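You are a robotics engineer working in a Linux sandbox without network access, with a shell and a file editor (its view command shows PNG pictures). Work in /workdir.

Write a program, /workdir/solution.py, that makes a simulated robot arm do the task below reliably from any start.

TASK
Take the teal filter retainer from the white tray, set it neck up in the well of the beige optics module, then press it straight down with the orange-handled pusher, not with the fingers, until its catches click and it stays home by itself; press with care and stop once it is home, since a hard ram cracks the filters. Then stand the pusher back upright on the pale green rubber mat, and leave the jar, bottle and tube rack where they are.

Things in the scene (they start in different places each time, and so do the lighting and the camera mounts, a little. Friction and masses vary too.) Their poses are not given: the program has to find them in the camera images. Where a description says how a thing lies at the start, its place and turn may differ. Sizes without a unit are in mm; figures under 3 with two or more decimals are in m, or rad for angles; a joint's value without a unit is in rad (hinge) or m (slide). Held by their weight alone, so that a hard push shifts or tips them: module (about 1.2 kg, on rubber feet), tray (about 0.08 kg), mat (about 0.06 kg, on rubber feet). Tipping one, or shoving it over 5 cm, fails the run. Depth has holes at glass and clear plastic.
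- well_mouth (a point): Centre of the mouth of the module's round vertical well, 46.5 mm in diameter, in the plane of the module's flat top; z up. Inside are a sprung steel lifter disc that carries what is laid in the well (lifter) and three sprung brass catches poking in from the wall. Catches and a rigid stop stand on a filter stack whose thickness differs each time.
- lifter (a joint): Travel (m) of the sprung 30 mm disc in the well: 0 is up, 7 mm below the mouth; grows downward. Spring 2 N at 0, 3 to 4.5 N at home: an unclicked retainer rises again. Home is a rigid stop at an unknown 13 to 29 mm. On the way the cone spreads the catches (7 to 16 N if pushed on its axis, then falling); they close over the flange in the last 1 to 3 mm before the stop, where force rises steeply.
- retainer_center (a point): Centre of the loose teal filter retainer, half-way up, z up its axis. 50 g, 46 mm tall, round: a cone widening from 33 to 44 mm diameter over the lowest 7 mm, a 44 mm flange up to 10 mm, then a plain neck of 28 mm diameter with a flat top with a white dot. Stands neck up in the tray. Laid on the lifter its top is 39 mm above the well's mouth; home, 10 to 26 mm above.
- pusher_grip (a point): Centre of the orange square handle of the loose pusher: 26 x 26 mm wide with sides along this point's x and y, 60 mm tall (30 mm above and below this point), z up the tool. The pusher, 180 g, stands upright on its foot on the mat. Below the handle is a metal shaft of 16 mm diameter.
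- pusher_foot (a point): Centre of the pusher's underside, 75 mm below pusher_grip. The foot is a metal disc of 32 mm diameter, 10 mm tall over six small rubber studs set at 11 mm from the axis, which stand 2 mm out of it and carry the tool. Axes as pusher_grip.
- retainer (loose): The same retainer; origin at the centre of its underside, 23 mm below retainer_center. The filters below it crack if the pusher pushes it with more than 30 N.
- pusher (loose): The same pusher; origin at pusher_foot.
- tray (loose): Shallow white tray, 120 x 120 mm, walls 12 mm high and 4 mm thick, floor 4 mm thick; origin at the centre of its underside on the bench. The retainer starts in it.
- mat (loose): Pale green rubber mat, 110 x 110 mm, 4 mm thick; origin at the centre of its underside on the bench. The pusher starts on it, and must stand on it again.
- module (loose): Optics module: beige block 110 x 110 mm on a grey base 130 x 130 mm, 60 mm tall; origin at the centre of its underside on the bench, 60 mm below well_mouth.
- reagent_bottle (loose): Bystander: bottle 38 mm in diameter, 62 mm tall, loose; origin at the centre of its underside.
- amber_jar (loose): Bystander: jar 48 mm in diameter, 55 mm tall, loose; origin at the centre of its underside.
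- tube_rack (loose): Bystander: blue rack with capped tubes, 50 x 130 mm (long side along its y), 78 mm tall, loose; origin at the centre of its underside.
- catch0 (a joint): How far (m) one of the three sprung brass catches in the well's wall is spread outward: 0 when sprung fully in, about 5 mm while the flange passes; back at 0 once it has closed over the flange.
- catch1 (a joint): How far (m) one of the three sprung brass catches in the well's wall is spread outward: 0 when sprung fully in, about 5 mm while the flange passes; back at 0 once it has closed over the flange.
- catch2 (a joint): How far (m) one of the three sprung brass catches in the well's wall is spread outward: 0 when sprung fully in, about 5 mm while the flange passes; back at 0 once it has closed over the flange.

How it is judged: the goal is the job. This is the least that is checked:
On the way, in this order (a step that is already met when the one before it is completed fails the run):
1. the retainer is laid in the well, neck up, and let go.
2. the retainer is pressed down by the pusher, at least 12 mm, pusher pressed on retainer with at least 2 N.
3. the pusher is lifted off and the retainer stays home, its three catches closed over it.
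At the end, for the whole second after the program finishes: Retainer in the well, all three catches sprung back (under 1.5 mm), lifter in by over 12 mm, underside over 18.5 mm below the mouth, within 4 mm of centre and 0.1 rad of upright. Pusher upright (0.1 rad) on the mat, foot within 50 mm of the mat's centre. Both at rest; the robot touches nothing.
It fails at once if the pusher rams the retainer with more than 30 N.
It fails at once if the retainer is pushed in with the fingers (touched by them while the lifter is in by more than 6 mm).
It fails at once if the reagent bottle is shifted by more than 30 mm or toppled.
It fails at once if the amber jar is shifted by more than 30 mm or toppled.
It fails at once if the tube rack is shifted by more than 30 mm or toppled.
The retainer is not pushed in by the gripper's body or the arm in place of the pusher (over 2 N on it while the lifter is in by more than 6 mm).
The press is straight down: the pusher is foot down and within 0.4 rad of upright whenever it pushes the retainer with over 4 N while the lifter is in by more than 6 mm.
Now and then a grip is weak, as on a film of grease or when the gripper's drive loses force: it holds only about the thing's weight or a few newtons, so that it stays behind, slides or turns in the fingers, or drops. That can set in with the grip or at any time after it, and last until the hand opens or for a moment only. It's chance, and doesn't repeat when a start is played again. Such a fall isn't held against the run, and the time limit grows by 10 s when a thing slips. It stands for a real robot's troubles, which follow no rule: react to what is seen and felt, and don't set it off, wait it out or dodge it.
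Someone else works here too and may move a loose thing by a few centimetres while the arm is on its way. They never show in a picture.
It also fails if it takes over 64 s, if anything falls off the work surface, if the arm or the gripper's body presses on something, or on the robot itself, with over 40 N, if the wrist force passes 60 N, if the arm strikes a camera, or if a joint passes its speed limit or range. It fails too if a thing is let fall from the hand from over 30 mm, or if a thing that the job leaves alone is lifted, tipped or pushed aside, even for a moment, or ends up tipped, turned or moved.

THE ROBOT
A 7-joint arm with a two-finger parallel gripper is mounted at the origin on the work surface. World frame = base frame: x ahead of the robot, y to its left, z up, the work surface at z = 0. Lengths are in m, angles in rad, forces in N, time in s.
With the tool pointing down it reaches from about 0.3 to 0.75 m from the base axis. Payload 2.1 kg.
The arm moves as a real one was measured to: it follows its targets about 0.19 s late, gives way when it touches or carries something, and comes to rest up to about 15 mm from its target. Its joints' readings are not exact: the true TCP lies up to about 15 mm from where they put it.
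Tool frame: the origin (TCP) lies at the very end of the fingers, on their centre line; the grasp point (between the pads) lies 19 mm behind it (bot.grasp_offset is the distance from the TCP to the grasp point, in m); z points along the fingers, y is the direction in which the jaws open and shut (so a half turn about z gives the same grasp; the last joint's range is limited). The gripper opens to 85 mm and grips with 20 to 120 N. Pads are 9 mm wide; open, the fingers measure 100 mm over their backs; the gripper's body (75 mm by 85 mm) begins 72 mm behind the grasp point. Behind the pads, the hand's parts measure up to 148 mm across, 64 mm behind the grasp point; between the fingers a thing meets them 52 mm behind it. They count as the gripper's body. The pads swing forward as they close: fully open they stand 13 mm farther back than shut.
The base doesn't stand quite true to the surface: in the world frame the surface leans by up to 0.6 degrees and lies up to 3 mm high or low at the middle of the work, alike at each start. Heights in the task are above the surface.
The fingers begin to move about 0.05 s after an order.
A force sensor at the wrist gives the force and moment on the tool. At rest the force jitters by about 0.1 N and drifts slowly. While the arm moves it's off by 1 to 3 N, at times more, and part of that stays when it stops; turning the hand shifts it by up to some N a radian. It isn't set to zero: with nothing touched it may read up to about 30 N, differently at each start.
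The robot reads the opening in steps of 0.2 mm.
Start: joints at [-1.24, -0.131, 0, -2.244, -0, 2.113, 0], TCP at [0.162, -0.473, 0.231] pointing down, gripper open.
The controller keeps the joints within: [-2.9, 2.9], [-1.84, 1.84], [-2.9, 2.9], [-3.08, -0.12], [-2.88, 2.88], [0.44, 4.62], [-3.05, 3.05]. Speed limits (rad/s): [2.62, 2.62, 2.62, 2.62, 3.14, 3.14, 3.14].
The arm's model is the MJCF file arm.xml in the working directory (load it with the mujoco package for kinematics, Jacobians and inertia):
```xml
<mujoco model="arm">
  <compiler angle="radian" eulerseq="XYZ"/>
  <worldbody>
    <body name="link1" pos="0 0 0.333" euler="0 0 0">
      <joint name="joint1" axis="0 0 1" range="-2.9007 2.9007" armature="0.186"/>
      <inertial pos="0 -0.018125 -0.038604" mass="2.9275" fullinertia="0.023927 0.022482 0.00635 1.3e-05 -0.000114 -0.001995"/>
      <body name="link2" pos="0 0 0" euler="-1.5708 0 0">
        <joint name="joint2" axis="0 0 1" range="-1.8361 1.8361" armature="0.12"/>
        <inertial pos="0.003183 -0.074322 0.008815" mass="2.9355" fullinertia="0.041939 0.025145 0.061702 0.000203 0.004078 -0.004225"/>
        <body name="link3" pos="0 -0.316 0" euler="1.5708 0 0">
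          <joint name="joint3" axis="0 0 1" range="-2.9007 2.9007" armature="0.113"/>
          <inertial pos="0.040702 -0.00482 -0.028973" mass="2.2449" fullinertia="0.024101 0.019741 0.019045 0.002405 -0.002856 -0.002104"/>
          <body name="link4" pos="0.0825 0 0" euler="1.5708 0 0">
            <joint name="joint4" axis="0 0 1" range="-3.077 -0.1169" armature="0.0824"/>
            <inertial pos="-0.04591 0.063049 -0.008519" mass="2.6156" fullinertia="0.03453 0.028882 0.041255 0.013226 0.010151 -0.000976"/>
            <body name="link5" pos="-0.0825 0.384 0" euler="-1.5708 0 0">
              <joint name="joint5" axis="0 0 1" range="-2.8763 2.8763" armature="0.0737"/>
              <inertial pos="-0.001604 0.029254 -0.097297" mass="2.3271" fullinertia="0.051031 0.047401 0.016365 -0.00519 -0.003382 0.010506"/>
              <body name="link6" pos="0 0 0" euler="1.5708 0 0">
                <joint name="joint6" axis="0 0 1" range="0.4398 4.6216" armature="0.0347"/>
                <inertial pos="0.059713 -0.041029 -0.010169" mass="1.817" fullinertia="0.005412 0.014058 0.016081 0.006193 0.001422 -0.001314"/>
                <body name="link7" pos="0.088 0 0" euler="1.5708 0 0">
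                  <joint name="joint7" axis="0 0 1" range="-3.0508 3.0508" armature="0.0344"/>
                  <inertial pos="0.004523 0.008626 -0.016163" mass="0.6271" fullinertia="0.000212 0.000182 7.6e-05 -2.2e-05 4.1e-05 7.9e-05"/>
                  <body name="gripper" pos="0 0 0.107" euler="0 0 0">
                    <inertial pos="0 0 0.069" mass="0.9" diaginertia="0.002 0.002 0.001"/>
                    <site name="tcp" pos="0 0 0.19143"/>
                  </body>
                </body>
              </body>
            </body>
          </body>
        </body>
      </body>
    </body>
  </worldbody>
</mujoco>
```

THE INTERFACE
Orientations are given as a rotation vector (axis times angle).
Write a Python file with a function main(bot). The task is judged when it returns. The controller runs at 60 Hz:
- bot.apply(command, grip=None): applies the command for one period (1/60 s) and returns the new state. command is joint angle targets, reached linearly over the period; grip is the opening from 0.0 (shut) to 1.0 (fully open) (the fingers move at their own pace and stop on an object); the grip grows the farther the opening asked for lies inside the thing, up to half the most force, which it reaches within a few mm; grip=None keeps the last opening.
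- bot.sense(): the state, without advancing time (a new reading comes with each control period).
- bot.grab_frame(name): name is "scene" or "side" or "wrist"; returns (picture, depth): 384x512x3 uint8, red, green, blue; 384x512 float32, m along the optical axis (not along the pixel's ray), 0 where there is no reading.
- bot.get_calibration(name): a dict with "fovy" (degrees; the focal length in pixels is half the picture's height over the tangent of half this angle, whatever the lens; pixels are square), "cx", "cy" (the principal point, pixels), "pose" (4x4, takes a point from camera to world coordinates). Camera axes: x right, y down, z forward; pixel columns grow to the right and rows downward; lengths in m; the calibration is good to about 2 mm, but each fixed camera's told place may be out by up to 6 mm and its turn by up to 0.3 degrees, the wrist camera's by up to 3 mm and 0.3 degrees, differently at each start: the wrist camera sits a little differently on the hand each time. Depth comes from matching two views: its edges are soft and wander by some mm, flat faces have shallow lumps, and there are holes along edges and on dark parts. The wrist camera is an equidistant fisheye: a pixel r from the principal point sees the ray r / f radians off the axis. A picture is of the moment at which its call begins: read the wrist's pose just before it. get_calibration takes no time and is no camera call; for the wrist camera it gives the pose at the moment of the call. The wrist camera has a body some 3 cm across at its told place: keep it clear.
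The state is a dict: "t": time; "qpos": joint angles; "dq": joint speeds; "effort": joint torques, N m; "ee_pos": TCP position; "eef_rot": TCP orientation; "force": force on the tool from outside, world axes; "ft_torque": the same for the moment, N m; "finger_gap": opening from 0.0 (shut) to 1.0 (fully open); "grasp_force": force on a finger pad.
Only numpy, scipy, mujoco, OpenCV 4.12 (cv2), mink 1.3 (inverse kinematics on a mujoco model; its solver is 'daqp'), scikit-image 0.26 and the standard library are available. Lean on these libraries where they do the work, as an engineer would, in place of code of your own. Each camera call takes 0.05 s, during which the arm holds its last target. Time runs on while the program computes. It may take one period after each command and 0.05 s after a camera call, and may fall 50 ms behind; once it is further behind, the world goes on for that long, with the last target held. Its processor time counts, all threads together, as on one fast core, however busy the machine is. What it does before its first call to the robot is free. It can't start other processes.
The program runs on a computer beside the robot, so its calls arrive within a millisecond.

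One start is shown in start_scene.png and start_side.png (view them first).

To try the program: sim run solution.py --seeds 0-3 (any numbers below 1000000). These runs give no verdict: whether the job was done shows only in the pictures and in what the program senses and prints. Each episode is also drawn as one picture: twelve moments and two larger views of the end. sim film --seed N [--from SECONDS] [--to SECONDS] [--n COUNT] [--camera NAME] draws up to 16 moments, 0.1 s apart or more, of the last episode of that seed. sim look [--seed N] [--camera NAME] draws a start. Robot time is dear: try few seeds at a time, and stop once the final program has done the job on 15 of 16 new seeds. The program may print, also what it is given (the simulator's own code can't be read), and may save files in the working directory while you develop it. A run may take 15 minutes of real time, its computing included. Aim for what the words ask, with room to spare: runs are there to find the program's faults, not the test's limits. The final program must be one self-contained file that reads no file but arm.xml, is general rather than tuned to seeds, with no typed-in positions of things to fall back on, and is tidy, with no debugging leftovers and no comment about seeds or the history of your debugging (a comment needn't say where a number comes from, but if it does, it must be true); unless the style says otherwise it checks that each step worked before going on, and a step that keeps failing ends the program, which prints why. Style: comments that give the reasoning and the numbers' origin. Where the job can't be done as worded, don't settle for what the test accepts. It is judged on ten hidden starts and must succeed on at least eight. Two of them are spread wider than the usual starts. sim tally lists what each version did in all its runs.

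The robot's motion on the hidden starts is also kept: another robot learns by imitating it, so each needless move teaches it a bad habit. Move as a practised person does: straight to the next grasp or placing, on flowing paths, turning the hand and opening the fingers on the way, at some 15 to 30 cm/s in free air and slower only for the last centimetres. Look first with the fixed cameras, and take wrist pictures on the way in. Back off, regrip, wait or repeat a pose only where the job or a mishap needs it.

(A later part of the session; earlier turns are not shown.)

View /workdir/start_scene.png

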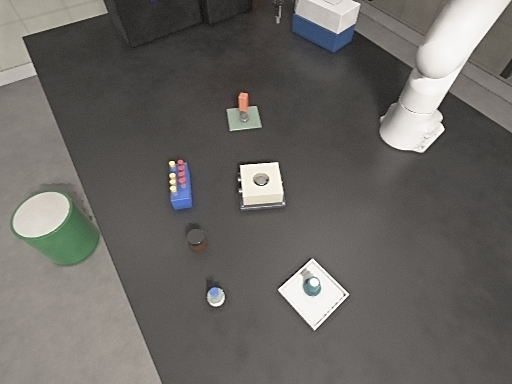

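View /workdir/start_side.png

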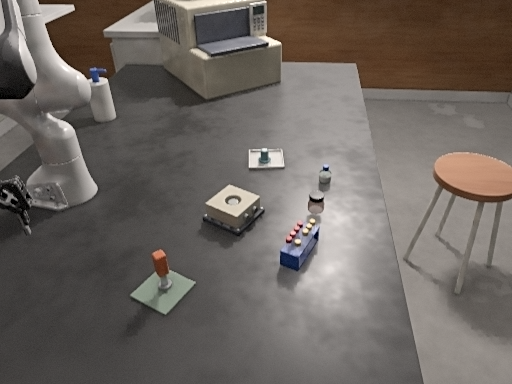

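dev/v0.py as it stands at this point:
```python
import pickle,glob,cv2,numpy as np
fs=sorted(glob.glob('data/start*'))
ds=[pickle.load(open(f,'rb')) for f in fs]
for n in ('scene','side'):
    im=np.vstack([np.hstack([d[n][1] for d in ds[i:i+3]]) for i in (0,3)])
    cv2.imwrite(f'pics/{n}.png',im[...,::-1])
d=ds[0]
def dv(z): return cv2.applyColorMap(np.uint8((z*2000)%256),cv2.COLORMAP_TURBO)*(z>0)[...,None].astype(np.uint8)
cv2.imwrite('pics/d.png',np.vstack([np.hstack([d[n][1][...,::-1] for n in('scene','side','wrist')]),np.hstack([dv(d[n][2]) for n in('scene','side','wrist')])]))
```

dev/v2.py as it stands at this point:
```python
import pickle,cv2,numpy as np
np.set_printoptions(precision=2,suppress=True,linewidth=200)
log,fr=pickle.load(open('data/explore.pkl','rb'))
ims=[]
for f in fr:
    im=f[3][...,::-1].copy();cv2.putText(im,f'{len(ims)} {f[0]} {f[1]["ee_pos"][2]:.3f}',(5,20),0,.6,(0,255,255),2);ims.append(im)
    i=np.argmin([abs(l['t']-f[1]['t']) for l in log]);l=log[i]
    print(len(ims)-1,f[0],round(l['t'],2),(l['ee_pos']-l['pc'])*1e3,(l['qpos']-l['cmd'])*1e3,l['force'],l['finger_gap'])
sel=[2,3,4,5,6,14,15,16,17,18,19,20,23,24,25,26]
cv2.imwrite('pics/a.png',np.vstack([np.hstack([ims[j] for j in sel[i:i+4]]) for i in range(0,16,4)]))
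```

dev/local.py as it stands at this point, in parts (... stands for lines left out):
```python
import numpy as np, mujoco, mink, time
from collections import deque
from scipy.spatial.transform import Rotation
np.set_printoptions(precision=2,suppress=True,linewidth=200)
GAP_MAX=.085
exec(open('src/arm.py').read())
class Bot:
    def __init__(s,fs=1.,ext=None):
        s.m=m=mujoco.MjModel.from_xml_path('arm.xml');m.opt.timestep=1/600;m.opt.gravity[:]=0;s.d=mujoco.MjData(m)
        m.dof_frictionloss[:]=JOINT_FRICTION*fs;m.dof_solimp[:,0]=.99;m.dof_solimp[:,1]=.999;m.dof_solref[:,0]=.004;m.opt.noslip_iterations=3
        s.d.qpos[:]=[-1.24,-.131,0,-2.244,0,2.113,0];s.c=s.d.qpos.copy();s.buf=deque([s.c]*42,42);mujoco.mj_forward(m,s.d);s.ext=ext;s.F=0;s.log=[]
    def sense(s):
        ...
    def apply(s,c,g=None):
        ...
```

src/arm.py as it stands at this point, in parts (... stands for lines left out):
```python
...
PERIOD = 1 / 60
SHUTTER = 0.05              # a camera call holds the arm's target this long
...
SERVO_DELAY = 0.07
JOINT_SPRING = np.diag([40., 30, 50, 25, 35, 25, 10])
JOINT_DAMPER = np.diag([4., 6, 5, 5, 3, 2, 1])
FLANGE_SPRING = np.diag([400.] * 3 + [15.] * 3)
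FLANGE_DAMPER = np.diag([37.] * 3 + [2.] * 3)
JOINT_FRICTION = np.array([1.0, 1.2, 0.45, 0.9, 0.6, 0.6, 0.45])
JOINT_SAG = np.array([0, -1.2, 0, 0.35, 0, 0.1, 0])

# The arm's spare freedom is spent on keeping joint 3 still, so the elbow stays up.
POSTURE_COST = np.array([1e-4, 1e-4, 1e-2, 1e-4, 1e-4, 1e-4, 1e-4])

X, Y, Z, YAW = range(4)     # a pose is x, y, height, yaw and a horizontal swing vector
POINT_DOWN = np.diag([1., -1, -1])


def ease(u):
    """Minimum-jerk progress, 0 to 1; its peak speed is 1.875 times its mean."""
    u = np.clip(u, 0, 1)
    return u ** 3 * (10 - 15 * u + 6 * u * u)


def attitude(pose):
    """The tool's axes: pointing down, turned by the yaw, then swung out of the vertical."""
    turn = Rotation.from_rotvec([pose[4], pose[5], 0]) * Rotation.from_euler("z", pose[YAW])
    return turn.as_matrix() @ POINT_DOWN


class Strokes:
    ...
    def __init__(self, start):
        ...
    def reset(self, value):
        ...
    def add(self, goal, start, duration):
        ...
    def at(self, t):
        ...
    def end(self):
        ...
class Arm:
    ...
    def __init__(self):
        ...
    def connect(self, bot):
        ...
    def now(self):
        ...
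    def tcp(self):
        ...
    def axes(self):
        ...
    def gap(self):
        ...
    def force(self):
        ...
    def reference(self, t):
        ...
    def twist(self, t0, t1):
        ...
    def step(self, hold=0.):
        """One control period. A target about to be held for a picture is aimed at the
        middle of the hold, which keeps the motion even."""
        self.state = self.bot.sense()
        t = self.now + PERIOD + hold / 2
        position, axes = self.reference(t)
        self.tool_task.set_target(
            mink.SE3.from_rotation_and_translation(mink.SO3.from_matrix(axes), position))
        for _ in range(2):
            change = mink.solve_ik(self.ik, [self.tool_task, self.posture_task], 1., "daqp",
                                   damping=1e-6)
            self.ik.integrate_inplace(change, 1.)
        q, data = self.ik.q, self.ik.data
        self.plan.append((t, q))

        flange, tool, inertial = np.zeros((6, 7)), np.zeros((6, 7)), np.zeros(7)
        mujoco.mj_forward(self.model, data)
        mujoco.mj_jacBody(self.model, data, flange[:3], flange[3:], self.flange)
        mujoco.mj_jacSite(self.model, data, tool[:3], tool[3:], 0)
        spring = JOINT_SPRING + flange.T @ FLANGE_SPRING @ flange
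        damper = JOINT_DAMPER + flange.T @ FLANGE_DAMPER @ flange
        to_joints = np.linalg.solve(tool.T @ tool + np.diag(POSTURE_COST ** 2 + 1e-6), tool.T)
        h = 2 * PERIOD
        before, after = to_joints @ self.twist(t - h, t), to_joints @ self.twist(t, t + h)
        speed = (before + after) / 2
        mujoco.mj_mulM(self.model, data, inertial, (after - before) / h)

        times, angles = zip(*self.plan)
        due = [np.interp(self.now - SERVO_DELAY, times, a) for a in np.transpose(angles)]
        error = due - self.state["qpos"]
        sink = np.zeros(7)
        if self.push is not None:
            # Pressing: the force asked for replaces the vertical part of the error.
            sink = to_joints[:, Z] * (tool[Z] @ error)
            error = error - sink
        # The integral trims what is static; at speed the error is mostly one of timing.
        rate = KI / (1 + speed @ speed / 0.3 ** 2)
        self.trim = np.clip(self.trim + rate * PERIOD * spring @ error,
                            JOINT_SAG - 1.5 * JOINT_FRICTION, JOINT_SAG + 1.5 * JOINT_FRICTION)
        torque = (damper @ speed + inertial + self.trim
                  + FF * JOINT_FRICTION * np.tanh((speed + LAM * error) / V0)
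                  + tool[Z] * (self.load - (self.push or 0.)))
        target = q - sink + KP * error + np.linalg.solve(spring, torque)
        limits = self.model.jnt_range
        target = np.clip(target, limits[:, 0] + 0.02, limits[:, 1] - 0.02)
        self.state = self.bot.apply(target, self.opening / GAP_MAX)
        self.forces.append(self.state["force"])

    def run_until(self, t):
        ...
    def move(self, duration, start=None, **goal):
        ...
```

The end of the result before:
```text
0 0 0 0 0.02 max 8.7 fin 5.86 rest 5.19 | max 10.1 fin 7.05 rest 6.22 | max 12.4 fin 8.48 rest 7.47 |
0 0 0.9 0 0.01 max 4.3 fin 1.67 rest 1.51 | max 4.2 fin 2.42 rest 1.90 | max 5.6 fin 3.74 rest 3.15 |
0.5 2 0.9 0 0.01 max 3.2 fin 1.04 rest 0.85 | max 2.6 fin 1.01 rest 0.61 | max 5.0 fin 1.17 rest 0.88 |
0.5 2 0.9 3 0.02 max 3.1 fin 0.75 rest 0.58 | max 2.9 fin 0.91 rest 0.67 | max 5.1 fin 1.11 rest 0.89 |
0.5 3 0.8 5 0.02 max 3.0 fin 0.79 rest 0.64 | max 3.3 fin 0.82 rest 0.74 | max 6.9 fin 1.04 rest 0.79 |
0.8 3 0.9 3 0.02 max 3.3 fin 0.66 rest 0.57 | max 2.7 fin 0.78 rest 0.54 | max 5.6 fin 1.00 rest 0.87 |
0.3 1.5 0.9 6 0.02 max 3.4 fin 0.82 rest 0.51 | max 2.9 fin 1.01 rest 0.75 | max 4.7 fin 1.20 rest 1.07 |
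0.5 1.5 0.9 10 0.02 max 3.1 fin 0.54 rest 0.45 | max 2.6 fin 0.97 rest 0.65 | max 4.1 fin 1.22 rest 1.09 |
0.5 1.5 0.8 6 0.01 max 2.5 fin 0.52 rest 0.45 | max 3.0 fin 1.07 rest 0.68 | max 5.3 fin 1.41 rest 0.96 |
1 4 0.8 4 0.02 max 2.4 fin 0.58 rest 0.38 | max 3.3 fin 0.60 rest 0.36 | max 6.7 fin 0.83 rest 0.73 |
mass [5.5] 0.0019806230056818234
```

```bash
cd /workdir; cat > src/head.py <<'E'
"""Seat the filter retainer in the optics module and press it home with the pusher.

The fixed cameras give the layout. The wrist camera then steers every approach, since the
joint readings misplace the hand by far more than the well's 1.25 mm of play. Heights are
reckoned from the bench, which each picture measures anew. Units are m, rad, N and s.
"""
from collections import deque, namedtuple

import cv2
import mink
import mujoco
import numpy as np
from scipy.optimize import least_squares
from scipy.spatial import cKDTree
from scipy.spatial.transform import Rotation

# Sizes from the task description.
GAP_MAX = 0.085
MODULE_TOP, MODULE_HALF, WELL_RADIUS = 0.060, 0.055, 0.02325
LIFTER_TOP = MODULE_TOP - 0.007
RETAINER_HEIGHT, NECK_WIDTH, RETAINER_WEIGHT = 0.046, 0.028, 0.5
PUSHER_HEIGHT, HANDLE_HEIGHT, HANDLE_WIDTH, PUSHER_WEIGHT = 0.105, 0.060, 0.026, 1.8
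MAT_TOP = TRAY_FLOOR = 0.004
REACH = (0.25, 0.85)        # the arm's 0.3 to 0.75 m, with room for a thing's own size


E
cat > src/vision.py <<'E'
# ---------------------------------------------------------------------------------------
# Vision
# ---------------------------------------------------------------------------------------
# OpenCV hue, saturation and value bounds, set wide around values read off the pictures.
TEAL = ((80, 35, 35), (102, 255, 255))
ORANGE = ((4, 60, 50), (21, 255, 255))
BEIGE = ((10, 7, 110), (38, 70, 255))
GREEN = ((38, 13, 80), (79, 110, 255))

Sighting = namedtuple("Sighting", "xy top yaw", defaults=[0.])


def turned(points, angle):
    c, s = np.cos(angle), np.sin(angle)
    return points @ np.array([[c, s], [-s, c]])


def wrap(angle, period):
    return (angle + period / 2) % period - period / 2


def grown(mask, pixels):
    return cv2.dilate(mask.astype(np.uint8), np.ones((2 * pixels + 1,) * 2, np.uint8)) > 0


def pixel_rays(calibration, shape, fisheye):
    """Each pixel's ray in camera axes, scaled to unit depth, and the focal length."""
    focal = shape[0] / 2 / np.tan(np.radians(calibration["fovy"]) / 2)
    rows, columns = np.indices(shape)
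    x, y = (columns - calibration["cx"]) / focal, (rows - calibration["cy"]) / focal
    if fisheye:
        angle = np.hypot(x, y) + 1e-9
        x, y = x * np.tan(angle) / angle, y * np.tan(angle) / angle
    return np.dstack([x, y, np.ones(shape)]).astype(np.float32), focal


class View:
    """One colour and depth picture, levelled so that the bench is the plane z = 0.

    The levelling turns it about `pivot`. For the wrist camera that is the TCP, so what is
    seen stays right relative to the fingers whatever the joint readings' error."""

    def __init__(self, rgb, depth, rays, focal, pose, pivot):
        self.rgb, self.depth, self.focal = rgb, depth, focal
        self.hsv = cv2.cvtColor(rgb, cv2.COLOR_RGB2HSV)
        self.valid = depth > 0
        axes, origin = pose[:3, :3], pose[:3, 3]

        sample = (rays[::6, ::6] * depth[::6, ::6, None])[self.valid[::6, ::6]] @ axes.T + origin
        sample = sample[(abs(sample[:, Z]) < 0.03)
                        & (np.linalg.norm(sample[:, :2] - pivot[:2], axis=1) < 0.45)]
        design = np.c_[sample[:, :2] - pivot[:2], np.ones(len(sample))]
        keep = np.ones(len(sample), bool)
        for _ in range(8):      # trimming sheds the mat, the tray and the feet of things
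            plane = np.linalg.lstsq(design[keep], sample[keep, Z], rcond=None)[0]
            misfit = abs(sample[:, Z] - design @ plane)
            keep = misfit < 3 * np.median(misfit[keep])
        self.bench = np.array([plane[2], plane[1], -plane[0]])

        level = Rotation.from_rotvec([*self.bench[1:], 0]).inv().as_matrix()
        foot = np.array([*pivot[:2], plane[2]])
        height = (level @ (pivot - foot))[Z]
        self.pivot = np.array([*pivot[:2], height])
        self.origin = self.pivot + level @ (origin - pivot)
        self.level = level
        self.rays = cv2.transform(rays, (level @ axes).astype(np.float32))
        self.height = self.rays[..., Z] * depth + np.float32(self.origin[Z])

    def coloured(self, bounds):
        return cv2.inRange(self.hsv, *bounds) > 0

    def points(self, where):
        """Where depth puts the chosen pixels."""
        return self.origin + self.rays[where] * self.depth[where][:, None]

    def on_plane(self, where, height):
        """Where the chosen pixels' rays meet a level plane: sharper than depth at edges."""
        rays = self.rays[where]
        return self.origin[:2] + rays[:, :2] * ((height - self.origin[Z]) / rays[:, Z:])

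    def patch(self, mask, least_area, near=None, within=0.08):
        """The largest connected patch in the arm's reach, and near a place if one is given."""
        _, labels, stats, _ = cv2.connectedComponentsWithStats(mask.astype(np.uint8))
        for label in 1 + np.argsort(-stats[1:, cv2.CC_STAT_AREA])[:12]:
            patch = labels == label
            solid = np.nonzero(patch & self.valid)
            if len(solid[0]) < 12:
                continue
            solid = tuple(index[::1 + len(index) // 400] for index in solid)
            centre = np.median(self.points(solid), axis=0)
            area = stats[label, cv2.CC_STAT_AREA] * (np.median(self.depth[solid]) / self.focal) ** 2
            if (area > least_area and in_reach(centre) and centre[Z] > -0.01
                    and (near is None or np.linalg.norm(centre[:2] - near) < within)):
                return patch
        return None

    def outline(self, mask, hidden, count=200):
        """Edge pixels of a mask, less those at the picture's border or next to `hidden`."""
        contours, _ = cv2.findContours(mask.astype(np.uint8), cv2.RETR_LIST, cv2.CHAIN_APPROX_NONE)
        columns, rows = np.vstack([c[:, 0] for c in contours if len(c) > 20] or [np.zeros((0, 2), int)]).T
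        clear = (~grown(hidden, 4)[rows, columns] & (rows > 1) & (columns > 1)
                 & (rows < mask.shape[0] - 2) & (columns < mask.shape[1] - 2))
        stride = 1 + clear.sum() // count
        return rows[clear][::stride], columns[clear][::stride]


def in_reach(points):
    radius = np.hypot(points[..., X], points[..., Y])
    return (radius > REACH[0]) & (radius < REACH[1]) & (points[..., X] > 0.2)


def robust_fit(misfit, guess):
    """Least squares in millimetres that ignores outliers; also returns the inliers."""
    fit = least_squares(lambda p: 1e3 * misfit(p), guess, loss="cauchy", f_scale=0.7,
                        max_nfev=15, xtol=1e-5, ftol=1e-3)
    return fit.x, abs(fit.fun) < 1.5


def rough_place(view, colour, least_area, near=None):
    """A coloured thing's place from afar, to about a centimetre."""
    patch = view.patch(view.coloured(colour) & (view.height < 0.25), least_area, near, 0.12)
    if patch is None:
        return None
    points = view.points(patch & view.valid)
    return Sighting(np.median(points[:, :2], axis=0), np.percentile(points[:, Z], 90))


def find_retainer(view, near):
    """The retainer's top, from the white dot that the teal neck rings."""
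    patch = view.patch(view.coloured(TEAL), 2e-4, near)
    if patch is None:
        return None
    contours, tree = cv2.findContours(patch.astype(np.uint8), cv2.RETR_CCOMP, cv2.CHAIN_APPROX_NONE)
    holes = [c for c, links in zip(contours, tree[0]) if links[3] >= 0]
    if not holes:
        return None
    dot = cv2.drawContours(np.zeros(patch.shape, np.uint8), [max(holes, key=cv2.contourArea)], 0, 1, -1) > 0
    if (dot & view.valid).sum() < 50:
        return None
    top = float(np.median(view.height[dot & view.valid]))
    centre, radius = cv2.minEnclosingCircle(view.on_plane(dot, top).astype(np.float32))
    if not 0.008 < radius < 0.013:      # the dot measures about 20 mm across
        return None
    return Sighting(np.array(centre), top)


def module_top(view, near=None):
    flat = view.coloured(BEIGE) & view.valid & (abs(view.height - MODULE_TOP) < 0.008)
    flat = cv2.morphologyEx(flat.astype(np.uint8), cv2.MORPH_CLOSE, np.ones((3, 3), np.uint8))
    return view.patch(flat, 0.002, near, 0.11)


def rough_module(view):
    patch = module_top(view)
    if patch is None:
        return None
    centre, _, angle = cv2.minAreaRect(view.on_plane(patch, MODULE_TOP).astype(np.float32))
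    return Sighting(np.array(centre), MODULE_TOP, np.radians(angle))


def find_well(view, near):
    """The well's mouth, by fitting the module's square top and round rim to their edges."""
    patch = module_top(view, near)
    if patch is None:
        return None
    # Depth says which face it is; brightness says where exactly that face ends.
    value = view.hsv[..., 2]
    face = grown(patch, 5) & (value > 0.78 * np.median(value[patch]))
    above = (view.valid & (view.height > MODULE_TOP + 0.008)) | view.coloured(TEAL) & (value > 60)
    edge = view.on_plane(view.outline(face, above), MODULE_TOP)
    if len(edge) < 40:
        return None

    def misfit(p):
        local = turned(edge - p[:2], -p[2])
        square = abs(local).max(axis=1) - MODULE_HALF - p[3]
        rim = WELL_RADIUS - p[3] - np.linalg.norm(local, axis=1)
        return np.where(abs(square) < abs(rim), square, rim)

    centre, _, angle = cv2.minAreaRect(view.on_plane(patch, MODULE_TOP)[::7].astype(np.float32))
    p, good = robust_fit(misfit, [*centre, np.radians(angle), 0.])
    if good.mean() < 0.6 or abs(p[3]) > 0.0015:
        return None
    return Sighting(p[:2], MODULE_TOP, p[2])


def find_pusher(view, near):
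    """The handle's top and turn, by fitting an upright square prism to its silhouette."""
    orange = view.coloured(ORANGE)
    patch = view.patch(orange, 3e-4, near)
    if patch is None:
        return None
    top = np.percentile(view.height[patch & view.valid], 90)
    cap = patch & view.valid & (abs(view.height - top) < 0.003)
    top = float(np.median(view.height[cap]))
    if top < HANDLE_HEIGHT:
        return None
    hull = cv2.convexHull(cv2.findNonZero(patch.astype(np.uint8)))
    solid = cv2.fillConvexPoly(np.zeros(patch.shape, np.uint8), hull, 1)
    edge = view.on_plane(view.outline(solid, ~orange & view.valid & (view.height > top + 0.006), 100), top)
    if len(edge) < 30:
        return None
    eye = view.origin
    shrink = (eye[Z] - top) / (eye[Z] - top + HANDLE_HEIGHT)
    square = HANDLE_WIDTH / 2 * np.array([[1, 1], [1, -1], [-1, -1], [-1, 1]])
    fan = np.linspace(0, 2 * np.pi, 72, endpoint=False)

    def misfit(p):
        corners = p[:2] + turned(square, p[2])
        corners = np.vstack([corners, eye[:2] + (corners - eye[:2]) * shrink])
        normals = np.array([np.cos(fan + p[2]), np.sin(fan + p[2])])
        return (edge @ normals - (corners @ normals).max(axis=0)).max(axis=1) - p[3]

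    centre, _, angle = cv2.minAreaRect(view.on_plane(cap, top).astype(np.float32))
    p, good = robust_fit(misfit, [*centre, np.radians(angle), 0.])
    if good.mean() < 0.6 or abs(p[3]) > 0.002:
        return None
    return Sighting(p[:2], top, p[2])


def find_mat(view, near=None):
    """The mat's centre, provided that enough of it shows to span its 110 mm both ways."""
    patch = view.patch(view.coloured(GREEN) & (abs(view.height) < 0.015), 0.002, near, 0.12)
    if patch is None:
        return None
    centre, sides, _ = cv2.minAreaRect(view.on_plane(patch, MAT_TOP).astype(np.float32))
    if min(sides) < 0.095 or max(sides) > 0.125:
        return None
    return Sighting(np.array(centre), MAT_TOP)


E
cat > dev/vt.py <<'E'
import pickle,glob,time,sys
for f in('head','arm','vision'): exec(open(f'src/{f}.py').read())
np.set_printoptions(precision=4,suppress=True,linewidth=200)
def S(s): return '-' if s is None else '(%.1f %.1f t%.1f y%.0f)'%(*(s.xy*1e3),s.top*1e3,np.degrees(wrap(s.yaw,np.pi/2)))
RC={}
def mk(n,c,im,z,piv=np.array([.5,0,0])):
    if n not in RC: RC[n]=pixel_rays(c,z.shape,n=='wrist')
    return View(im,z,*RC[n],c['pose'],piv)
if __name__=='__main__':
  for f in sorted(glob.glob('data/start*')):
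    d=pickle.load(open(f,'rb'))
    for n in('scene','side'):
        v=mk(n,*d[n]);print(n,S(rough_place(v,TEAL,3e-4)),S(rough_place(v,ORANGE,5e-4)),S(rough_module(v)),S(find_mat(v)))
  log,fr=pickle.load(open('data/explore.pkl','rb'))
  for k,(tag,s,c,im,z) in enumerate(fr):
    T=[time.process_time()];v=mk('wrist',c,im,z,s['ee_pos']);T.append(time.process_time());o=[]
    for fn,n in((find_retainer,(.534,-.25)),(find_well,(.53,-.045)),(find_pusher,(.47,.33)),(find_mat,(.47,.33))): o.append(S(fn(v,np.array(n))));T.append(time.process_time())
    print(k,tag,*o,(np.diff(T)*1e3).round())
E
OMP_NUM_THREADS=1 python dev/vt.py
```

```text
scene (618.5 -217.5 t40.3 y0) (542.3 254.8 t108.2 y0) (491.3 -24.1 t60.0 y6) (538.9 235.7 t4.0 y0)
side (618.0 -239.3 t38.3 y0) (544.1 247.6 t99.2 y0) (490.5 -34.7 t60.0 y10) -
scene (534.4 -251.4 t42.7 y0) (470.5 331.9 t108.6 y0) (531.5 -47.8 t60.0 y-29) (474.4 303.3 t4.0 y0)
side (532.8 -271.1 t39.4 y0) (463.4 336.0 t93.3 y0) (531.7 -56.9 t60.0 y-27) -
scene (612.6 -251.7 t37.7 y0) (553.1 326.4 t109.4 y0) (645.3 52.8 t60.0 y25) (533.8 320.6 t4.0 y0)
side (604.5 -276.6 t39.1 y0) (543.4 317.2 t92.6 y0) (638.1 33.3 t60.0 y23) (529.1 312.7 t4.0 y0)
scene (579.7 -207.0 t43.0 y0) (512.1 307.3 t108.3 y0) (620.5 66.9 t60.0 y-27) (512.8 315.7 t4.0 y0)
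side (586.1 -228.4 t40.4 y0) (515.8 308.1 t97.5 y0) (629.4 55.5 t60.0 y-24) (513.1 312.4 t4.0 y0)
scene (493.0 -210.8 t37.6 y0) (460.9 201.5 t108.9 y0) (528.1 -2.5 t60.0 y-25) (434.4 182.5 t4.0 y0)
side (490.4 -238.5 t22.1 y0) (454.9 193.2 t99.3 y0) (527.6 -19.3 t60.0 y-23) (433.0 168.6 t4.0 y0)
scene (529.2 240.4 t42.4 y0) (367.0 -269.7 t99.2 y0) (597.6 37.1 t60.0 y-14) (399.7 -270.0 t4.0 y0)
side (513.3 222.5 t39.2 y0) (362.3 -264.7 t105.6 y0) (591.1 19.4 t60.0 y-9) (393.1 -274.9 t4.0 y0)
0 retmv - - - - [11.  1.  2.  7.  1.]
1 retmv - - - - [4. 3. 2. 1. 1.]
2 retmv (534.9 -266.3 t50.2 y0) (532.7 -55.3 t60.0 y-28) - - [3. 3. 8. 6. 1.]
3 retmv (535.5 -265.8 t50.6 y0) (533.5 -54.8 t60.0 y-28) - - [3. 3. 7. 6. 1.]
4 ret (535.3 -266.0 t50.8 y0) (533.6 -54.7 t60.0 y-28) - - [4. 3. 7. 6. 1.]
5 ret (536.8 -265.5 t50.6 y0) (534.6 -54.5 t60.0 y-27) - - [3. 3. 6. 6. 1.]
6 ret (537.5 -265.1 t50.6 y0) - - - [3. 3. 3. 6. 1.]
7 step (537.6 -265.2 t50.6 y0) - - - [3. 3. 4. 6. 1.]
8 step (537.7 -265.1 t50.6 y0) - - - [3. 3. 2. 6. 1.]
9 step (537.6 -265.0 t50.6 y0) - - - [3. 3. 3. 6. 1.]
10 step (537.6 -265.1 t50.6 y0) - - - [3. 3. 3. 6. 1.]
11 step (537.7 -265.1 t50.6 y0) - - - [4. 3. 4. 6. 1.]
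12 ret (535.6 -265.9 t50.6 y0) (533.6 -54.8 t60.0 y-28) - - [3. 3. 6. 6. 1.]
13 modmv (535.7 -265.9 t50.5 y0) (533.6 -54.6 t60.0 y-28) - - [4. 3. 7. 6. 1.]
14 modmv (536.5 -265.7 t50.5 y0) (534.4 -54.5 t60.0 y-28) - - [4. 3. 7. 6. 2.]
15 modmv (537.7 -265.4 t50.6 y0) (535.7 -54.2 t60.0 y-27) - - [3. 3. 7. 3. 4.]
16 mod (538.5 -265.4 t50.1 y0) (536.2 -53.9 t60.0 y-28) - - [3. 3. 6. 3. 5.]
17 mod (540.5 -264.1 t50.2 y0) (537.3 -52.8 t60.0 y-27) - - [3. 3. 6. 4. 1.]
18 mod - (537.6 -52.4 t60.0 y-27) - - [3. 2. 7. 4. 1.]
19 mod - (536.1 -52.4 t60.0 y-27) - - [3. 2. 8. 4. 2.]
20 mod - (537.7 -53.6 t60.0 y-27) - - [3. 2. 7. 4. 1.]
21 mod (537.6 -265.6 t50.3 y0) (535.9 -54.2 t60.0 y-28) - - [3. 3. 6. 3. 6.]
22 pusmv (537.7 -265.1 t50.6 y0) (535.8 -53.9 t60.0 y-27) - - [3. 3. 6. 4. 7.]
23 pusmv - (536.4 -52.2 t60.0 y-28) (470.7 340.4 t99.9 y9) (480.9 300.7 t4.0 y0) [4. 2. 7. 8. 3.]
24 pusmv - - (473.6 332.3 t109.4 y34) (480.8 303.9 t4.0 y0) [3. 3. 7. 8. 3.]
25 pus - - (474.5 332.2 t109.5 y38) (480.9 304.5 t4.0 y0) [4. 4. 5. 8. 3.]
26 pus - - (475.1 333.4 t109.4 y37) (481.6 305.7 t4.0 y0) [4. 1. 5. 9. 3.]
27 pus - - (475.0 333.4 t109.5 y36) (481.8 305.6 t4.0 y0) [4. 1. 7. 9. 3.]
28 pus - - (476.9 334.4 t109.5 y37) (481.8 305.3 t4.0 y0) [4. 1. 4. 9. 3.]
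29 pus - - (474.2 333.8 t118.0 y36) (481.7 305.4 t4.0 y0) [4. 2. 5. 9. 3.]
```

```bash
cd /workdir; python - <<'E'
s=open('src/arm.py').read()
s=s.replace('rate = KI /','rate = TRIM_RATE /').replace('FF * JOINT_FRICTION * np.tanh((speed + LAM * error) / V0)','0.9 * JOINT_FRICTION * np.tanh((speed + 4 * error) / 0.02)').replace('KP * error','ERROR_GAIN * error')
s=s.replace('''
# The arm's spare''','''# Feedback on top, tuned on a model of that servo to settle within 1 mm without hunting.
ERROR_GAIN, TRIM_RATE = 0.7, 3.

TOP_SPEED, TOP_ACCELERATION, TOP_TURN = 0.32, 1.1, 1.5

# The arm's spare''')
s=s.replace('''def attitude(''','''def stroke_time(distance, turn=0.):
    """The shortest stroke within the speed limits; 5.77 is the profile's peak acceleration."""
    return max(1.875 * abs(distance) / TOP_SPEED, 1.875 * abs(turn) / TOP_TURN,
               np.sqrt(5.77 * abs(distance) / TOP_ACCELERATION), 0.3)


def attitude(''')
s+='''
    def halt(self, duration=0.25):
        """Brakes smoothly: the second half of a stroke that peaks at the present speed."""
        here = self.path.at(self.now)
        coast = (here - self.path.at(self.now - PERIOD)) / PERIOD * duration / 1.875
        self.path.reset(here - coast)
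        self.path.add(here + coast, self.now - duration, 2 * duration)


'''
open('src/arm.py','w').write(s)
E
cat > src/job.py <<'E'
# ---------------------------------------------------------------------------------------
# The job
# ---------------------------------------------------------------------------------------
OPEN = 0.056                # leaves 14 mm beside the neck, 10 mm beside a handle's corners
GLANCE = 0.15               # motion between two wrist pictures, s
HEADROOM = 0.02             # kept between whatever travels and whatever it passes over
TRIES = 4

# hang: how far the underside is held below the fingertips.
Item = namedtuple("Item", "name find colour height width weight hang")
# The fingertips stay 8 mm above the flange, which is 11 mm above the module at the well.
RETAINER = Item("retainer", find_retainer, TEAL, RETAINER_HEIGHT, NECK_WIDTH, RETAINER_WEIGHT, 0.018)
# The pads lie wholly on the handle, whose top stays 27 mm short of the hand.
PUSHER = Item("pusher", find_pusher, ORANGE, PUSHER_HEIGHT, HANDLE_WIDTH, PUSHER_WEIGHT, 0.061)


class Mishap(Exception):
    """A step did not work, and may be tried again."""


class GiveUp(Exception):
    """The job cannot be finished."""


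class Job:
    def __init__(self, bot):
        self.bot = bot
        self.arm = Arm()
        self.lenses = {name: pixel_rays(bot.get_calibration(name), (384, 512), name == "wrist")
                       for name in ("scene", "side", "wrist")}
        self.arm.connect(bot)
        self.seen = {}
        self.held = None
        self.offset = np.zeros(2)
        self.hang = 0.

    def say(self, text):
        print(f"{self.arm.now:5.1f} s  {text}")

    # -- Looking ------------------------------------------------------------------------

    def look(self, camera="wrist"):
        arm = self.arm
        arm.step(hold=SHUTTER)
        pivot = self.bot.sense()["ee_pos"] if camera == "wrist" else np.array([0.5, 0, 0])
        pose = self.bot.get_calibration(camera)["pose"]
        view = View(*self.bot.grab_frame(camera), *self.lenses[camera], pose, pivot)
        arm.state = self.bot.sense()
        if camera == "wrist":
            arm.bench.add(view.bench, arm.now, 0.5)
        return view

    def survey(self):
        finders = {"retainer": lambda view: rough_place(view, TEAL, 3e-4),
                   "pusher": lambda view: rough_place(view, ORANGE, 5e-4),
                   "well": rough_module, "mat": find_mat}
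        for camera in ("scene", "side"):
            view = self.look(camera)
            for name, find in finders.items():
                self.seen[name] = self.seen.get(name) or find(view)
            if camera == "scene":
                standing = view.valid & (view.height > 0.02) & (view.height < 0.09)
                points = view.points(standing)[::2]
            missing = [name for name, sighting in self.seen.items() if sighting is None]
            if not missing:
                break
        else:
            raise GiveUp(f"the fixed cameras do not show the {' or the '.join(missing)}")
        for name, radius in (("retainer", 0.035), ("pusher", 0.035), ("well", 0.085)):
            points = points[np.linalg.norm(points[:, :2] - self.seen[name].xy, axis=1) > radius]
        self.bystanders = points[in_reach(points)]
        self.seen["retainer"] = self.seen["retainer"]._replace(top=TRAY_FLOOR + RETAINER_HEIGHT)
        self.seen["pusher"] = self.seen["pusher"]._replace(top=MAT_TOP + PUSHER_HEIGHT)

    def obstacles(self, but=None):
        """Points on top of everything that stands on the bench."""
        well = self.seen["well"]
        grid = np.stack(np.meshgrid(*[np.linspace(-MODULE_HALF, MODULE_HALF, 9)] * 2), -1).reshape(-1, 2)
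        parts = [self.bystanders, np.c_[well.xy + turned(grid, well.yaw), np.full(len(grid), MODULE_TOP)]]
        for item in (RETAINER, PUSHER):
            if item not in (self.held, but):
                parts.append([[*self.seen[item.name].xy, self.seen[item.name].top]])
        return np.vstack(parts)

    # -- Getting about ------------------------------------------------------------------

    def easy_yaw(self, xy):
        """The yaw that the hand has at xy if the wrist does not turn on the way."""
        pose = self.arm.path.goal
        return pose[YAW] + np.arctan2(xy[Y], xy[X]) - np.arctan2(pose[Y], pose[X])

    def roomy_yaw(self, item, xy, z, choices):
        """Of the choices, the least turn that keeps the fingers 25 mm clear of neighbours."""
        points = self.obstacles(but=item)
        points = points[points[:, Z] > z - 0.005]
        half_width = OPEN / 2 + 0.01 + 0.5 * (points[:, Z] - z)

        def cost(yaw):
            local = abs(turned(points[:, :2] - xy, -yaw))
            room = np.maximum(local[:, X] - 0.02, local[:, Y] - half_width).min(initial=1.)
            return abs(yaw - self.easy_yaw(xy)) + 100 * max(0., 0.025 - room)

        return min(choices, key=cost)

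    def travel(self, xy, z, yaw):
        """Plans one arc to xy, no lower there than z."""
        arm = self.arm
        start = arm.path.goal.copy()
        distance = np.linalg.norm(xy - start[:2])
        share = np.linspace(0, 1, 40)
        points = self.obstacles()
        close = cKDTree(points[:, :2]).query_ball_point(start[:2] + np.outer(share, xy - start[:2]), 0.06)
        needed = np.array([points[i, Z].max(initial=0.012) for i in close]) + HEADROOM + self.hang
        z = max(z, needed[-1])
        crest = max(needed.max() + 0.003, z, start[Z])
        rise, fall = stroke_time(crest - start[Z]), stroke_time(crest - z) * 1.3
        cross = stroke_time(distance, yaw - start[YAW])

        def clears(cross_from, fall_from):
            t = cross_from + share * cross
            height = start[Z] + (crest - start[Z]) * ease(t / rise) - (crest - z) * ease((t - fall_from) / fall)
            under_way = (ease(share) * distance > 0.003) | (ease(share) * abs(yaw - start[YAW]) > 0.1)
            return np.all((height > np.interp(ease(share), share, needed) - 0.005) | ~under_way)

        cross_from = next((t for t in np.arange(0, rise, 0.03) if clears(t, np.inf)), rise)
        arrive = cross_from + cross
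        fall_from = next((t for t in np.arange(max(arrive - fall, 0), arrive, 0.03) if clears(cross_from, t)), arrive)
        arm.move(rise, z=crest)
        arm.move(cross, arm.now + cross_from, xy=xy, yaw=yaw)
        arm.move(fall, arm.now + fall_from, z=z)

    def steer(self, xy, yaw):
        """Bends the path towards a fresh aim; returns by how much."""
        arm = self.arm
        shift = np.linalg.norm(xy - arm.path.goal[:2])
        turn = yaw - arm.path.goal[YAW]
        if shift > 0.0003 or abs(turn) > 0.03:
            arm.move(max(stroke_time(shift, turn), min(0.6, arm.path.end - arm.now)), xy=xy, yaw=yaw)
        return shift

    def wait(self, until):
        """Runs on, all the while feeling that a held thing is still there."""
        while self.arm.now < until:
            self.arm.step()
            if self.held and self.arm.gap < self.held.width - 0.006:
                raise Mishap(f"the {self.held.name} slipped out of the fingers")

    def glance(self, name, find):
        """One wrist picture: checks what is held, and updates where `name` is."""
        view = self.look()
        if self.held:
            self.check_hold(view)
        sighting = None
        if np.linalg.norm(view.pivot[:2] - self.seen[name].xy) < 0.15:
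            sighting = find(view, self.seen[name].xy)
        if sighting:
            self.seen[name] = sighting
        return sighting

    def check_hold(self, view):
        sighting = self.held.find(view, view.pivot[:2])
        if sighting:
            axes = self.arm.axes
            offset = turned(sighting.xy - view.pivot[:2], -np.arctan2(axes[1, 0], axes[0, 0]))
            hang = view.pivot[Z] - sighting.top + self.held.height
            self.say(f"  hold {offset * 1e3} {hang * 1e3:.1f}")

    def close_in(self, name, find, aim, hover, speed, watch=None):
        """Travels to above `name` and flows into the last descent, steered by wrist pictures."""
        arm = self.arm
        xy, z, yaw = aim()
        self.travel(xy, z + hover, yaw)
        last_seen = -np.inf
        while True:
            if self.held or watch or np.linalg.norm(arm.tcp[:2] - xy) < 0.15:
                if self.glance(name, find):
                    last_seen = arm.now
                    xy, z, yaw = aim()
                    self.steer(xy, yaw)
                    self.say(f"  {name} {self.seen[name].xy * 1e3} {self.seen[name].top * 1e3:.1f} {self.seen[name].yaw:.2f} tcp {arm.tcp * 1e3}")
            soon = arm.path.at(arm.now + 0.25) - arm.path.goal
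            if (arm.now - last_seen < 0.7 and np.linalg.norm(soon[:2]) < 0.004
                    and abs(soon[YAW]) < 0.1 and abs(soon[Z]) < 0.02):
                break
            if arm.now > arm.path.end + 0.6:
                raise Mishap(f"the wrist camera does not show the {name}")
            self.wait(arm.now + GLANCE)

        drop = arm.path.goal[Z] - z
        arm.move(max(drop / speed, stroke_time(drop)), z=z)
        finish = arm.path.end
        while arm.now < finish - 0.4 - GLANCE:
            self.wait(arm.now + GLANCE)
            if self.glance(name, find):
                xy, _, yaw = aim()
                self.say(f"  {name} {self.seen[name].xy * 1e3} {self.seen[name].top * 1e3:.1f} {self.seen[name].yaw:.2f} tcp {arm.tcp * 1e3} v")
                if np.linalg.norm(xy - arm.path.goal[:2]) > 0.008:
                    raise Mishap(f"the {name} was moved")
                self.steer(xy, yaw)

    # -- Hands-on steps -----------------------------------------------------------------

    def pick(self, item):
        arm = self.arm
        arm.opening = OPEN
        sighting = self.seen[item.name]
        z = sighting.top - item.height + item.hang
        choices = self.easy_yaw(sighting.xy) + np.linspace(-np.pi / 2, np.pi / 2, 13)
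        wanted = self.roomy_yaw(item, sighting.xy, z, choices)

        def aim():
            nonlocal wanted
            xy, top, yaw = self.seen[item.name]
            if item is PUSHER and yaw:
                wanted += wrap(yaw - wanted, np.pi / 2)
            return xy, top - item.height + item.hang, wanted

        self.close_in(item.name, item.find, aim, item.height - item.hang + 0.03, 0.07)
        arm.run_until(arm.path.end - 0.1)
        arm.opening = item.width - 0.012
        deadline = arm.now + 1.
        gaps = deque([np.inf], maxlen=5)
        while arm.now < deadline and not (gaps[0] - arm.gap < 0.0003 and arm.state["grasp_force"] > 3):
            gaps.append(arm.gap)
            arm.step()
        self.say(f"gap {arm.gap * 1e3:.1f} force {arm.state['grasp_force']:.1f} err {(arm.tcp - arm.path.goal[:3]) * 1e3}")
        if abs(arm.gap - item.width) > 0.004:
            raise Mishap(f"the fingers missed the {item.name}")
        self.held, self.hang, self.offset = item, item.hang, np.zeros(2)
        arm.load = item.weight

    def over(self, name, height):
        yaw = self.easy_yaw(self.seen[name].xy)
        return lambda: (self.seen[name].xy - turned(self.offset, yaw), height + self.hang, yaw)

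    def let_go(self, xy):
        arm = self.arm
        self.say(f"release err {(arm.tcp - arm.path.goal[:3]) * 1e3}")
        self.seen[self.held.name] = Sighting(xy, arm.tcp[Z] - self.hang + self.held.height)
        self.held, self.hang, arm.load, arm.opening = None, 0., 0., OPEN
        deadline = arm.now + 0.8
        while arm.gap < 0.042 and arm.now < deadline:
            arm.step()

    def press(self):
        arm = self.arm
        self.close_in("well", find_well, self.over("well", LIFTER_TOP + RETAINER_HEIGHT + 0.004), 0.025, 0.04)
        self.wait(arm.path.end)
        zero, began, z0 = arm.force[Z], arm.now, arm.tcp[Z]
        while True:
            force = arm.state["force"][Z] - zero
            z = arm.tcp[Z]
            arm.push = 700 * (z - z0 + 0.015 * (arm.now - began))
            arm.path.reset([*arm.path.goal[:2], z, *arm.path.goal[3:]])
            arm.step()
            if force > 22 or arm.now > began + 6:
                break
        self.say(f"pressed {force:.1f} top {(z - self.hang - MODULE_TOP) * 1e3:.1f}")
        for push in np.linspace(arm.push, 0, 15):
            arm.push = push
            arm.step()
        arm.push = None

    def run(self):
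        arm = self.arm
        self.survey()
        self.pick(RETAINER)
        self.close_in("well", find_well, self.over("well", LIFTER_TOP), 0.035, 0.04)
        self.wait(arm.path.end)
        self.let_go(self.seen["well"].xy)
        self.pick(PUSHER)
        self.press()
        self.close_in("mat", find_mat, self.over("mat", MAT_TOP - 0.001), 0.03, 0.04)
        self.wait(arm.path.end)
        self.let_go(self.seen["mat"].xy)
        arm.move(0.8, z=self.seen["pusher"].top + 0.03)
        arm.run_until(arm.path.end + 0.1)
        self.look()


def main(bot):
    try:
        Job(bot).run()
    except (GiveUp, Mishap) as reason:
        print(f"Stopped: {reason}")
E
cat > dev/harness.py <<'E'

# ---- development harness: records everything the program senses and commands
import pickle, os, traceback
np.set_printoptions(precision=1, suppress=True, linewidth=200)
_main = main
class _Rec:
    def __init__(s, b): s.b=b; s.log=[]; s.fr=[]; s.grasp_offset=b.grasp_offset; s.cal={}
    def sense(s): return s.b.sense()
    def get_calibration(s,n): s.cal[n]=s.b.get_calibration(n); return s.cal[n]
    def apply(s,c,g=None):
        st=s.b.apply(c,g); a=_J[0].arm
        s.log.append(dict(st,cmd=np.array(c),grip=g,push=a.push,ref=a.path.at(st['t']-SERVO_DELAY),floor=a.bench.goal[0],hang=_J[0].hang)); return st
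    def grab_frame(s,n):
        st=s.b.sense(); r=s.b.grab_frame(n); s.fr.append((n,st,s.cal[n],*r,_J[0].held and _J[0].held.name)); return r
_J=[]
_init=Job.__init__
def _i(self,*a): _J.append(self); _init(self,*a)
Job.__init__=_i
def main(bot):
    r=_Rec(bot)
    try: _main(r)
    finally:
        key='%04d'%(abs(r.log[0]['force'][0])*1000%10000); print('LOG',key)
        pickle.dump((r.log,r.fr),open(f'data/run_{key}.pkl','wb'))
E
cat > build.sh <<'E'
cat src/head.py src/arm.py src/vision.py src/job.py > solution.py; cat solution.py dev/harness.py > dev/run.py
E
sh build.sh; sim run dev/run.py --seeds 0
```

```text
seed 0: stopped at 21.42 s: the program stopped with an error, or used up its computing time (21.42 s)
  peaks (forces smoothed over 0.04 s; joint_speed as a share of its limit): {'wrist_N': 20.72, 'joint_speed': 0.54}
  printed:
    Traceback (most recent call last):
      File "/workdir/dev/run.py", line 761, in main
        pickle.dump((r.log,r.fr),open(f'data/run_{key}.pkl','wb'))
        ~~~~~~~~~~~^^^^^^^^^^^^^^^^^^^^^^^^^^^^^^^^^^^^^^^^^^^^^^^
    OSError: [Errno 27] File too large
      1.8 s    retainer [ 533.9 -265.7] 50.4 0.00 tcp [ 453.  -299.1  211.2]
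      2.0 s    retainer [ 534.5 -265.3] 50.4 0.00 tcp [ 493.8 -276.   167.6]
      2.2 s    retainer [ 535.4 -265.1] 50.6 0.00 tcp [ 520.2 -267.4  117.5]
      2.5 s    retainer [ 536.2 -264.7] 50.6 0.00 tcp [ 532.7 -265.1   82.7] v
      2.7 s    retainer [ 536.7 -264.5] 50.6 0.00 tcp [ 535.4 -264.9   56.7] v
      3.4 s  gap 25.3 force 61.2 err [ 0.3 -0.4  0.7]
      3.4 s    hold [1.1 1.4] 18.2
      3.6 s    hold [1.  1.6] 18.2
      3.9 s    hold [1.1 1.5] 18.2
      4.1 s    hold [1.1 1.4] 18.2
      4.3 s    hold [1.3 1.3] 18.2
      4.5 s    hold [1.2 1.3] 18.2
      4.5 s    well [535.3 -52.8] 60.0 1.10 tcp [534.4 -80.1 104.9]
      4.7 s    hold [1.2 1.4] 18.2
      4.7 s    well [535.8 -52.7] 60.0 1.09 tcp [534.8 -52.2 104.1] v
      5.0 s    hold [1.1 1.4] 18.2
      5.0 s    well [535.9 -52.4] 60.0 1.10 tcp [535.4 -52.2  92.7] v
      5.4 s  release err [0.7 0.1 0.6]
      7.7 s    pusher [468.7 332.7] 109.5 0.60 tcp [473.  319.7 137.7]
      7.9 s    pusher [469.9 331.2] 109.4 0.58 tcp [471.1 331.5 138. ]
      8.1 s    pusher [469.8 331.6] 109.4 0.54 tcp [471.  331.8 138.1]
      8.3 s    pusher [471.1 332.2] 109.4 0.55 tcp [470.2 331.1 136.9] v
      8.6 s    pusher [471.6 332.4] 109.4 0.57 tcp [469.5 330.7 122.6] v
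      8.8 s    pusher [472.  332.6] 109.5 0.51 tcp [470.1 331.5  93.2] v
      9.4 s  gap 24.8 force 57.7 err [0.1 0.5 0.1]
      9.5 s    hold [-0.2  2.4] 61.1
      9.7 s    hold [-0.5  2.8] 61.1
      9.9 s    hold [-0.4  2.5] 61.1
     10.2 s    hold [-0.6  1.6] 61.1
     10.4 s    hold [-0.7  1.8] 61.0
     10.6 s    hold [-1.   2.1] 61.1
     10.8 s    hold [-1.1  2. ] 61.0
     11.1 s    hold [-0.8 -0.2] 61.0
     11.3 s    hold [1.  0.1] 61.0
     11.3 s    well [534.8 -53.4] 60.0 1.09 tcp [522.5  20.5 189.5]
     11.5 s    hold [0.5 0.5] 61.0
     11.5 s    well [534.1 -53.8] 60.0 1.10 tcp [531.  -25.2 189.1]
     11.7 s    hold [0.8 0.5] 61.0
     11.7 s    well [533.8 -53.8] 60.0 1.09 tcp [533.6 -48.  186.3] v
     16.2 s  pressed 22.3 top 14.6
     16.6 s    hold [ 1.1 -0.1] 60.9
     16.8 s    hold [ 0.8 -0.4] 61.0
     17.0 s    hold [0.8 0.2] 61.0
     17.2 s    hold [1.1 0.8] 61.0
     17.4 s    hold [1.2 0.6] 61.0
     17.6 s    hold [ 0.2 -0.2] 61.0
     17.9 s    hold [-1.   1.8] 61.0
     18.1 s    hold [-0.9  2.1] 61.0
     18.3 s    hold [-0.7  2.3] 61.1
     18.3 s    mat [479.9 301.7] 4.0 0.00 tcp [481.9 265.1 182.3]
     18.5 s    hold [-0.6  1.9] 61.0
     18.5 s    mat [478.5 303.4] 4.0 0.00 tcp [477.4 293.8 165.9] v
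     18.7 s    hold [-0.5  2.3] 61.1
     18.7 s    mat [478.8 304.2] 4.0 0.00 tcp [480.  302.5 141.4] v
     18.9 s    hold [-0.5  2.4] 61.1
     18.9 s    mat [479.1 304.1] 4.0 0.00 tcp [480.1 303.4 129.6] v
     19.1 s    hold [-0.6  2. ] 61.1
     19.1 s    mat [479.1 304.8] 4.0 0.00 tcp [479.5 304.1 116.9] v
     19.4 s    hold [-0.5  2.3] 61.1
     19.4 s    mat [479.3 304.8] 4.0 0.00 tcp [479.5 304.3 101.9] v
     19.6 s    hold [-0.5  2.6] 61.1
     19.6 s    mat [479.8 305.2] 4.0 0.00 tcp [479.6 304.5  85.7] v
     19.8 s    hold [-0.6  2.6] 61.1
     19.8 s    mat [479.4 305.8] 4.0 0.00 tcp [480.1 305.   73.5] v
     20.3 s  release err [ 1.1 -0.2  1.4]
    LOG 2519
seed 0 drawn, picture: /workdir/pics/film_9_0.png
1 run
```

View /workdir/pics/film_9_0.png

```bash
cd /workdir; ls -la data; df -h . | tail -1
```

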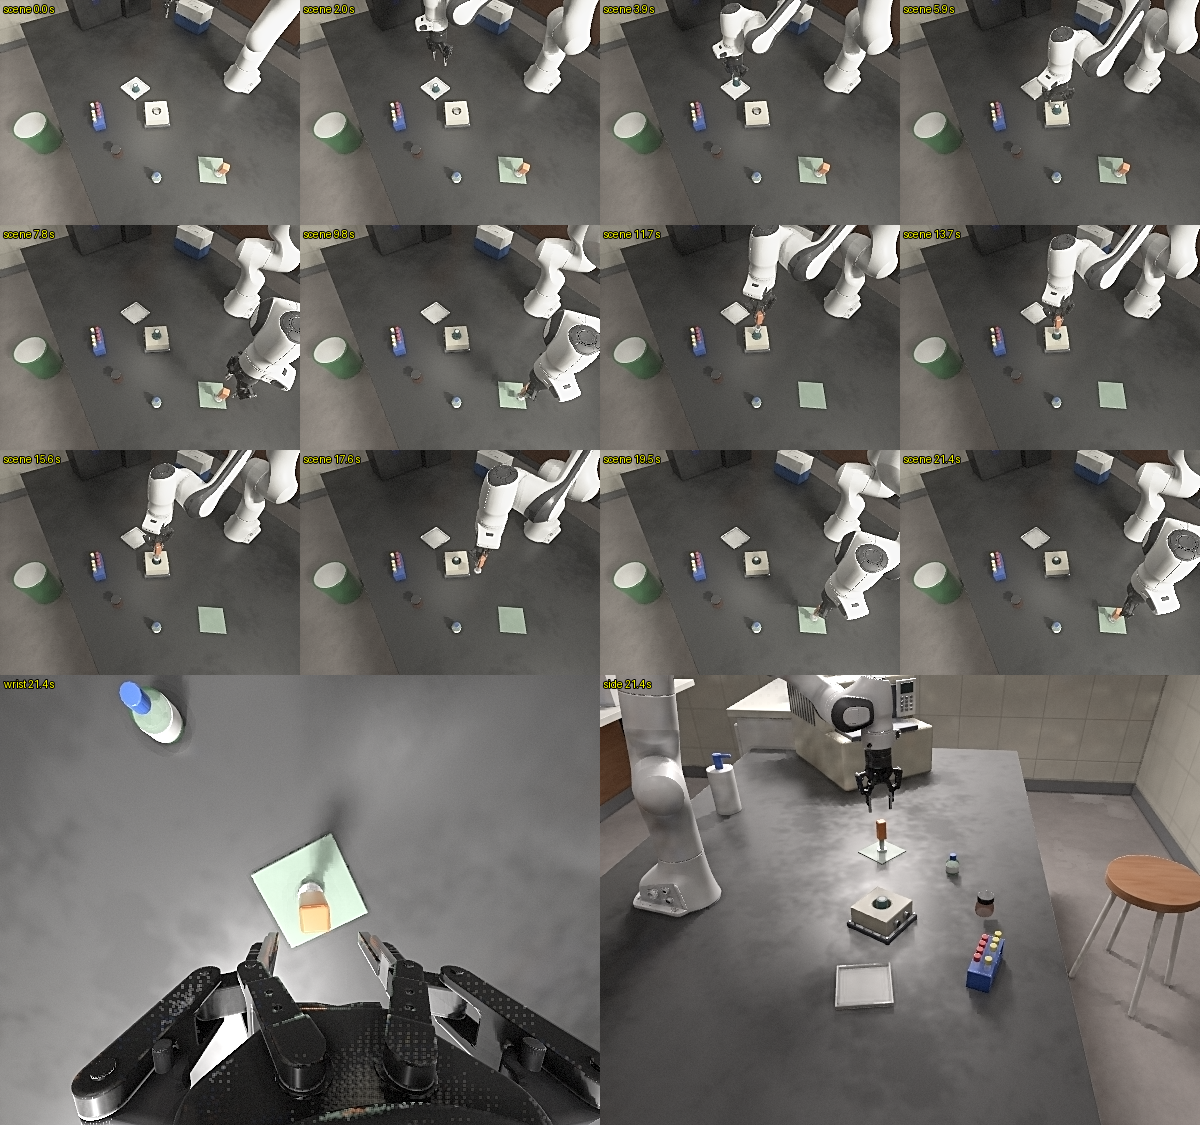

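```text
total 131232
drwxr-xr-x 2 agent agent     4096 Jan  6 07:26 .
drwxr-xr-x 6 agent agent     4096 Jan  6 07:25 ..
-rw-r--r-- 1 agent agent 42465482 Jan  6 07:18 explore.pkl
-rw-r--r-- 1 agent agent 67108864 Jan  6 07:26 run_2519.pkl
-rw-r--r-- 1 agent agent  4130484 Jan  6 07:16 start0_897.pkl
-rw-r--r-- 1 agent agent  4130484 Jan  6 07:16 start1_895.pkl
-rw-r--r-- 1 agent agent  4130484 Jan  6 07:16 start2_896.pkl
-rw-r--r-- 1 agent agent  4130484 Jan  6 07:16 start3_894.pkl
-rw-r--r-- 1 agent agent  4130484 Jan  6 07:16 start4_1402.pkl
-rw-r--r-- 1 agent agent  4130484 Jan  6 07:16 start5_1405.pkl
/dev/vda        252G  1.9G   80G   3% /
```

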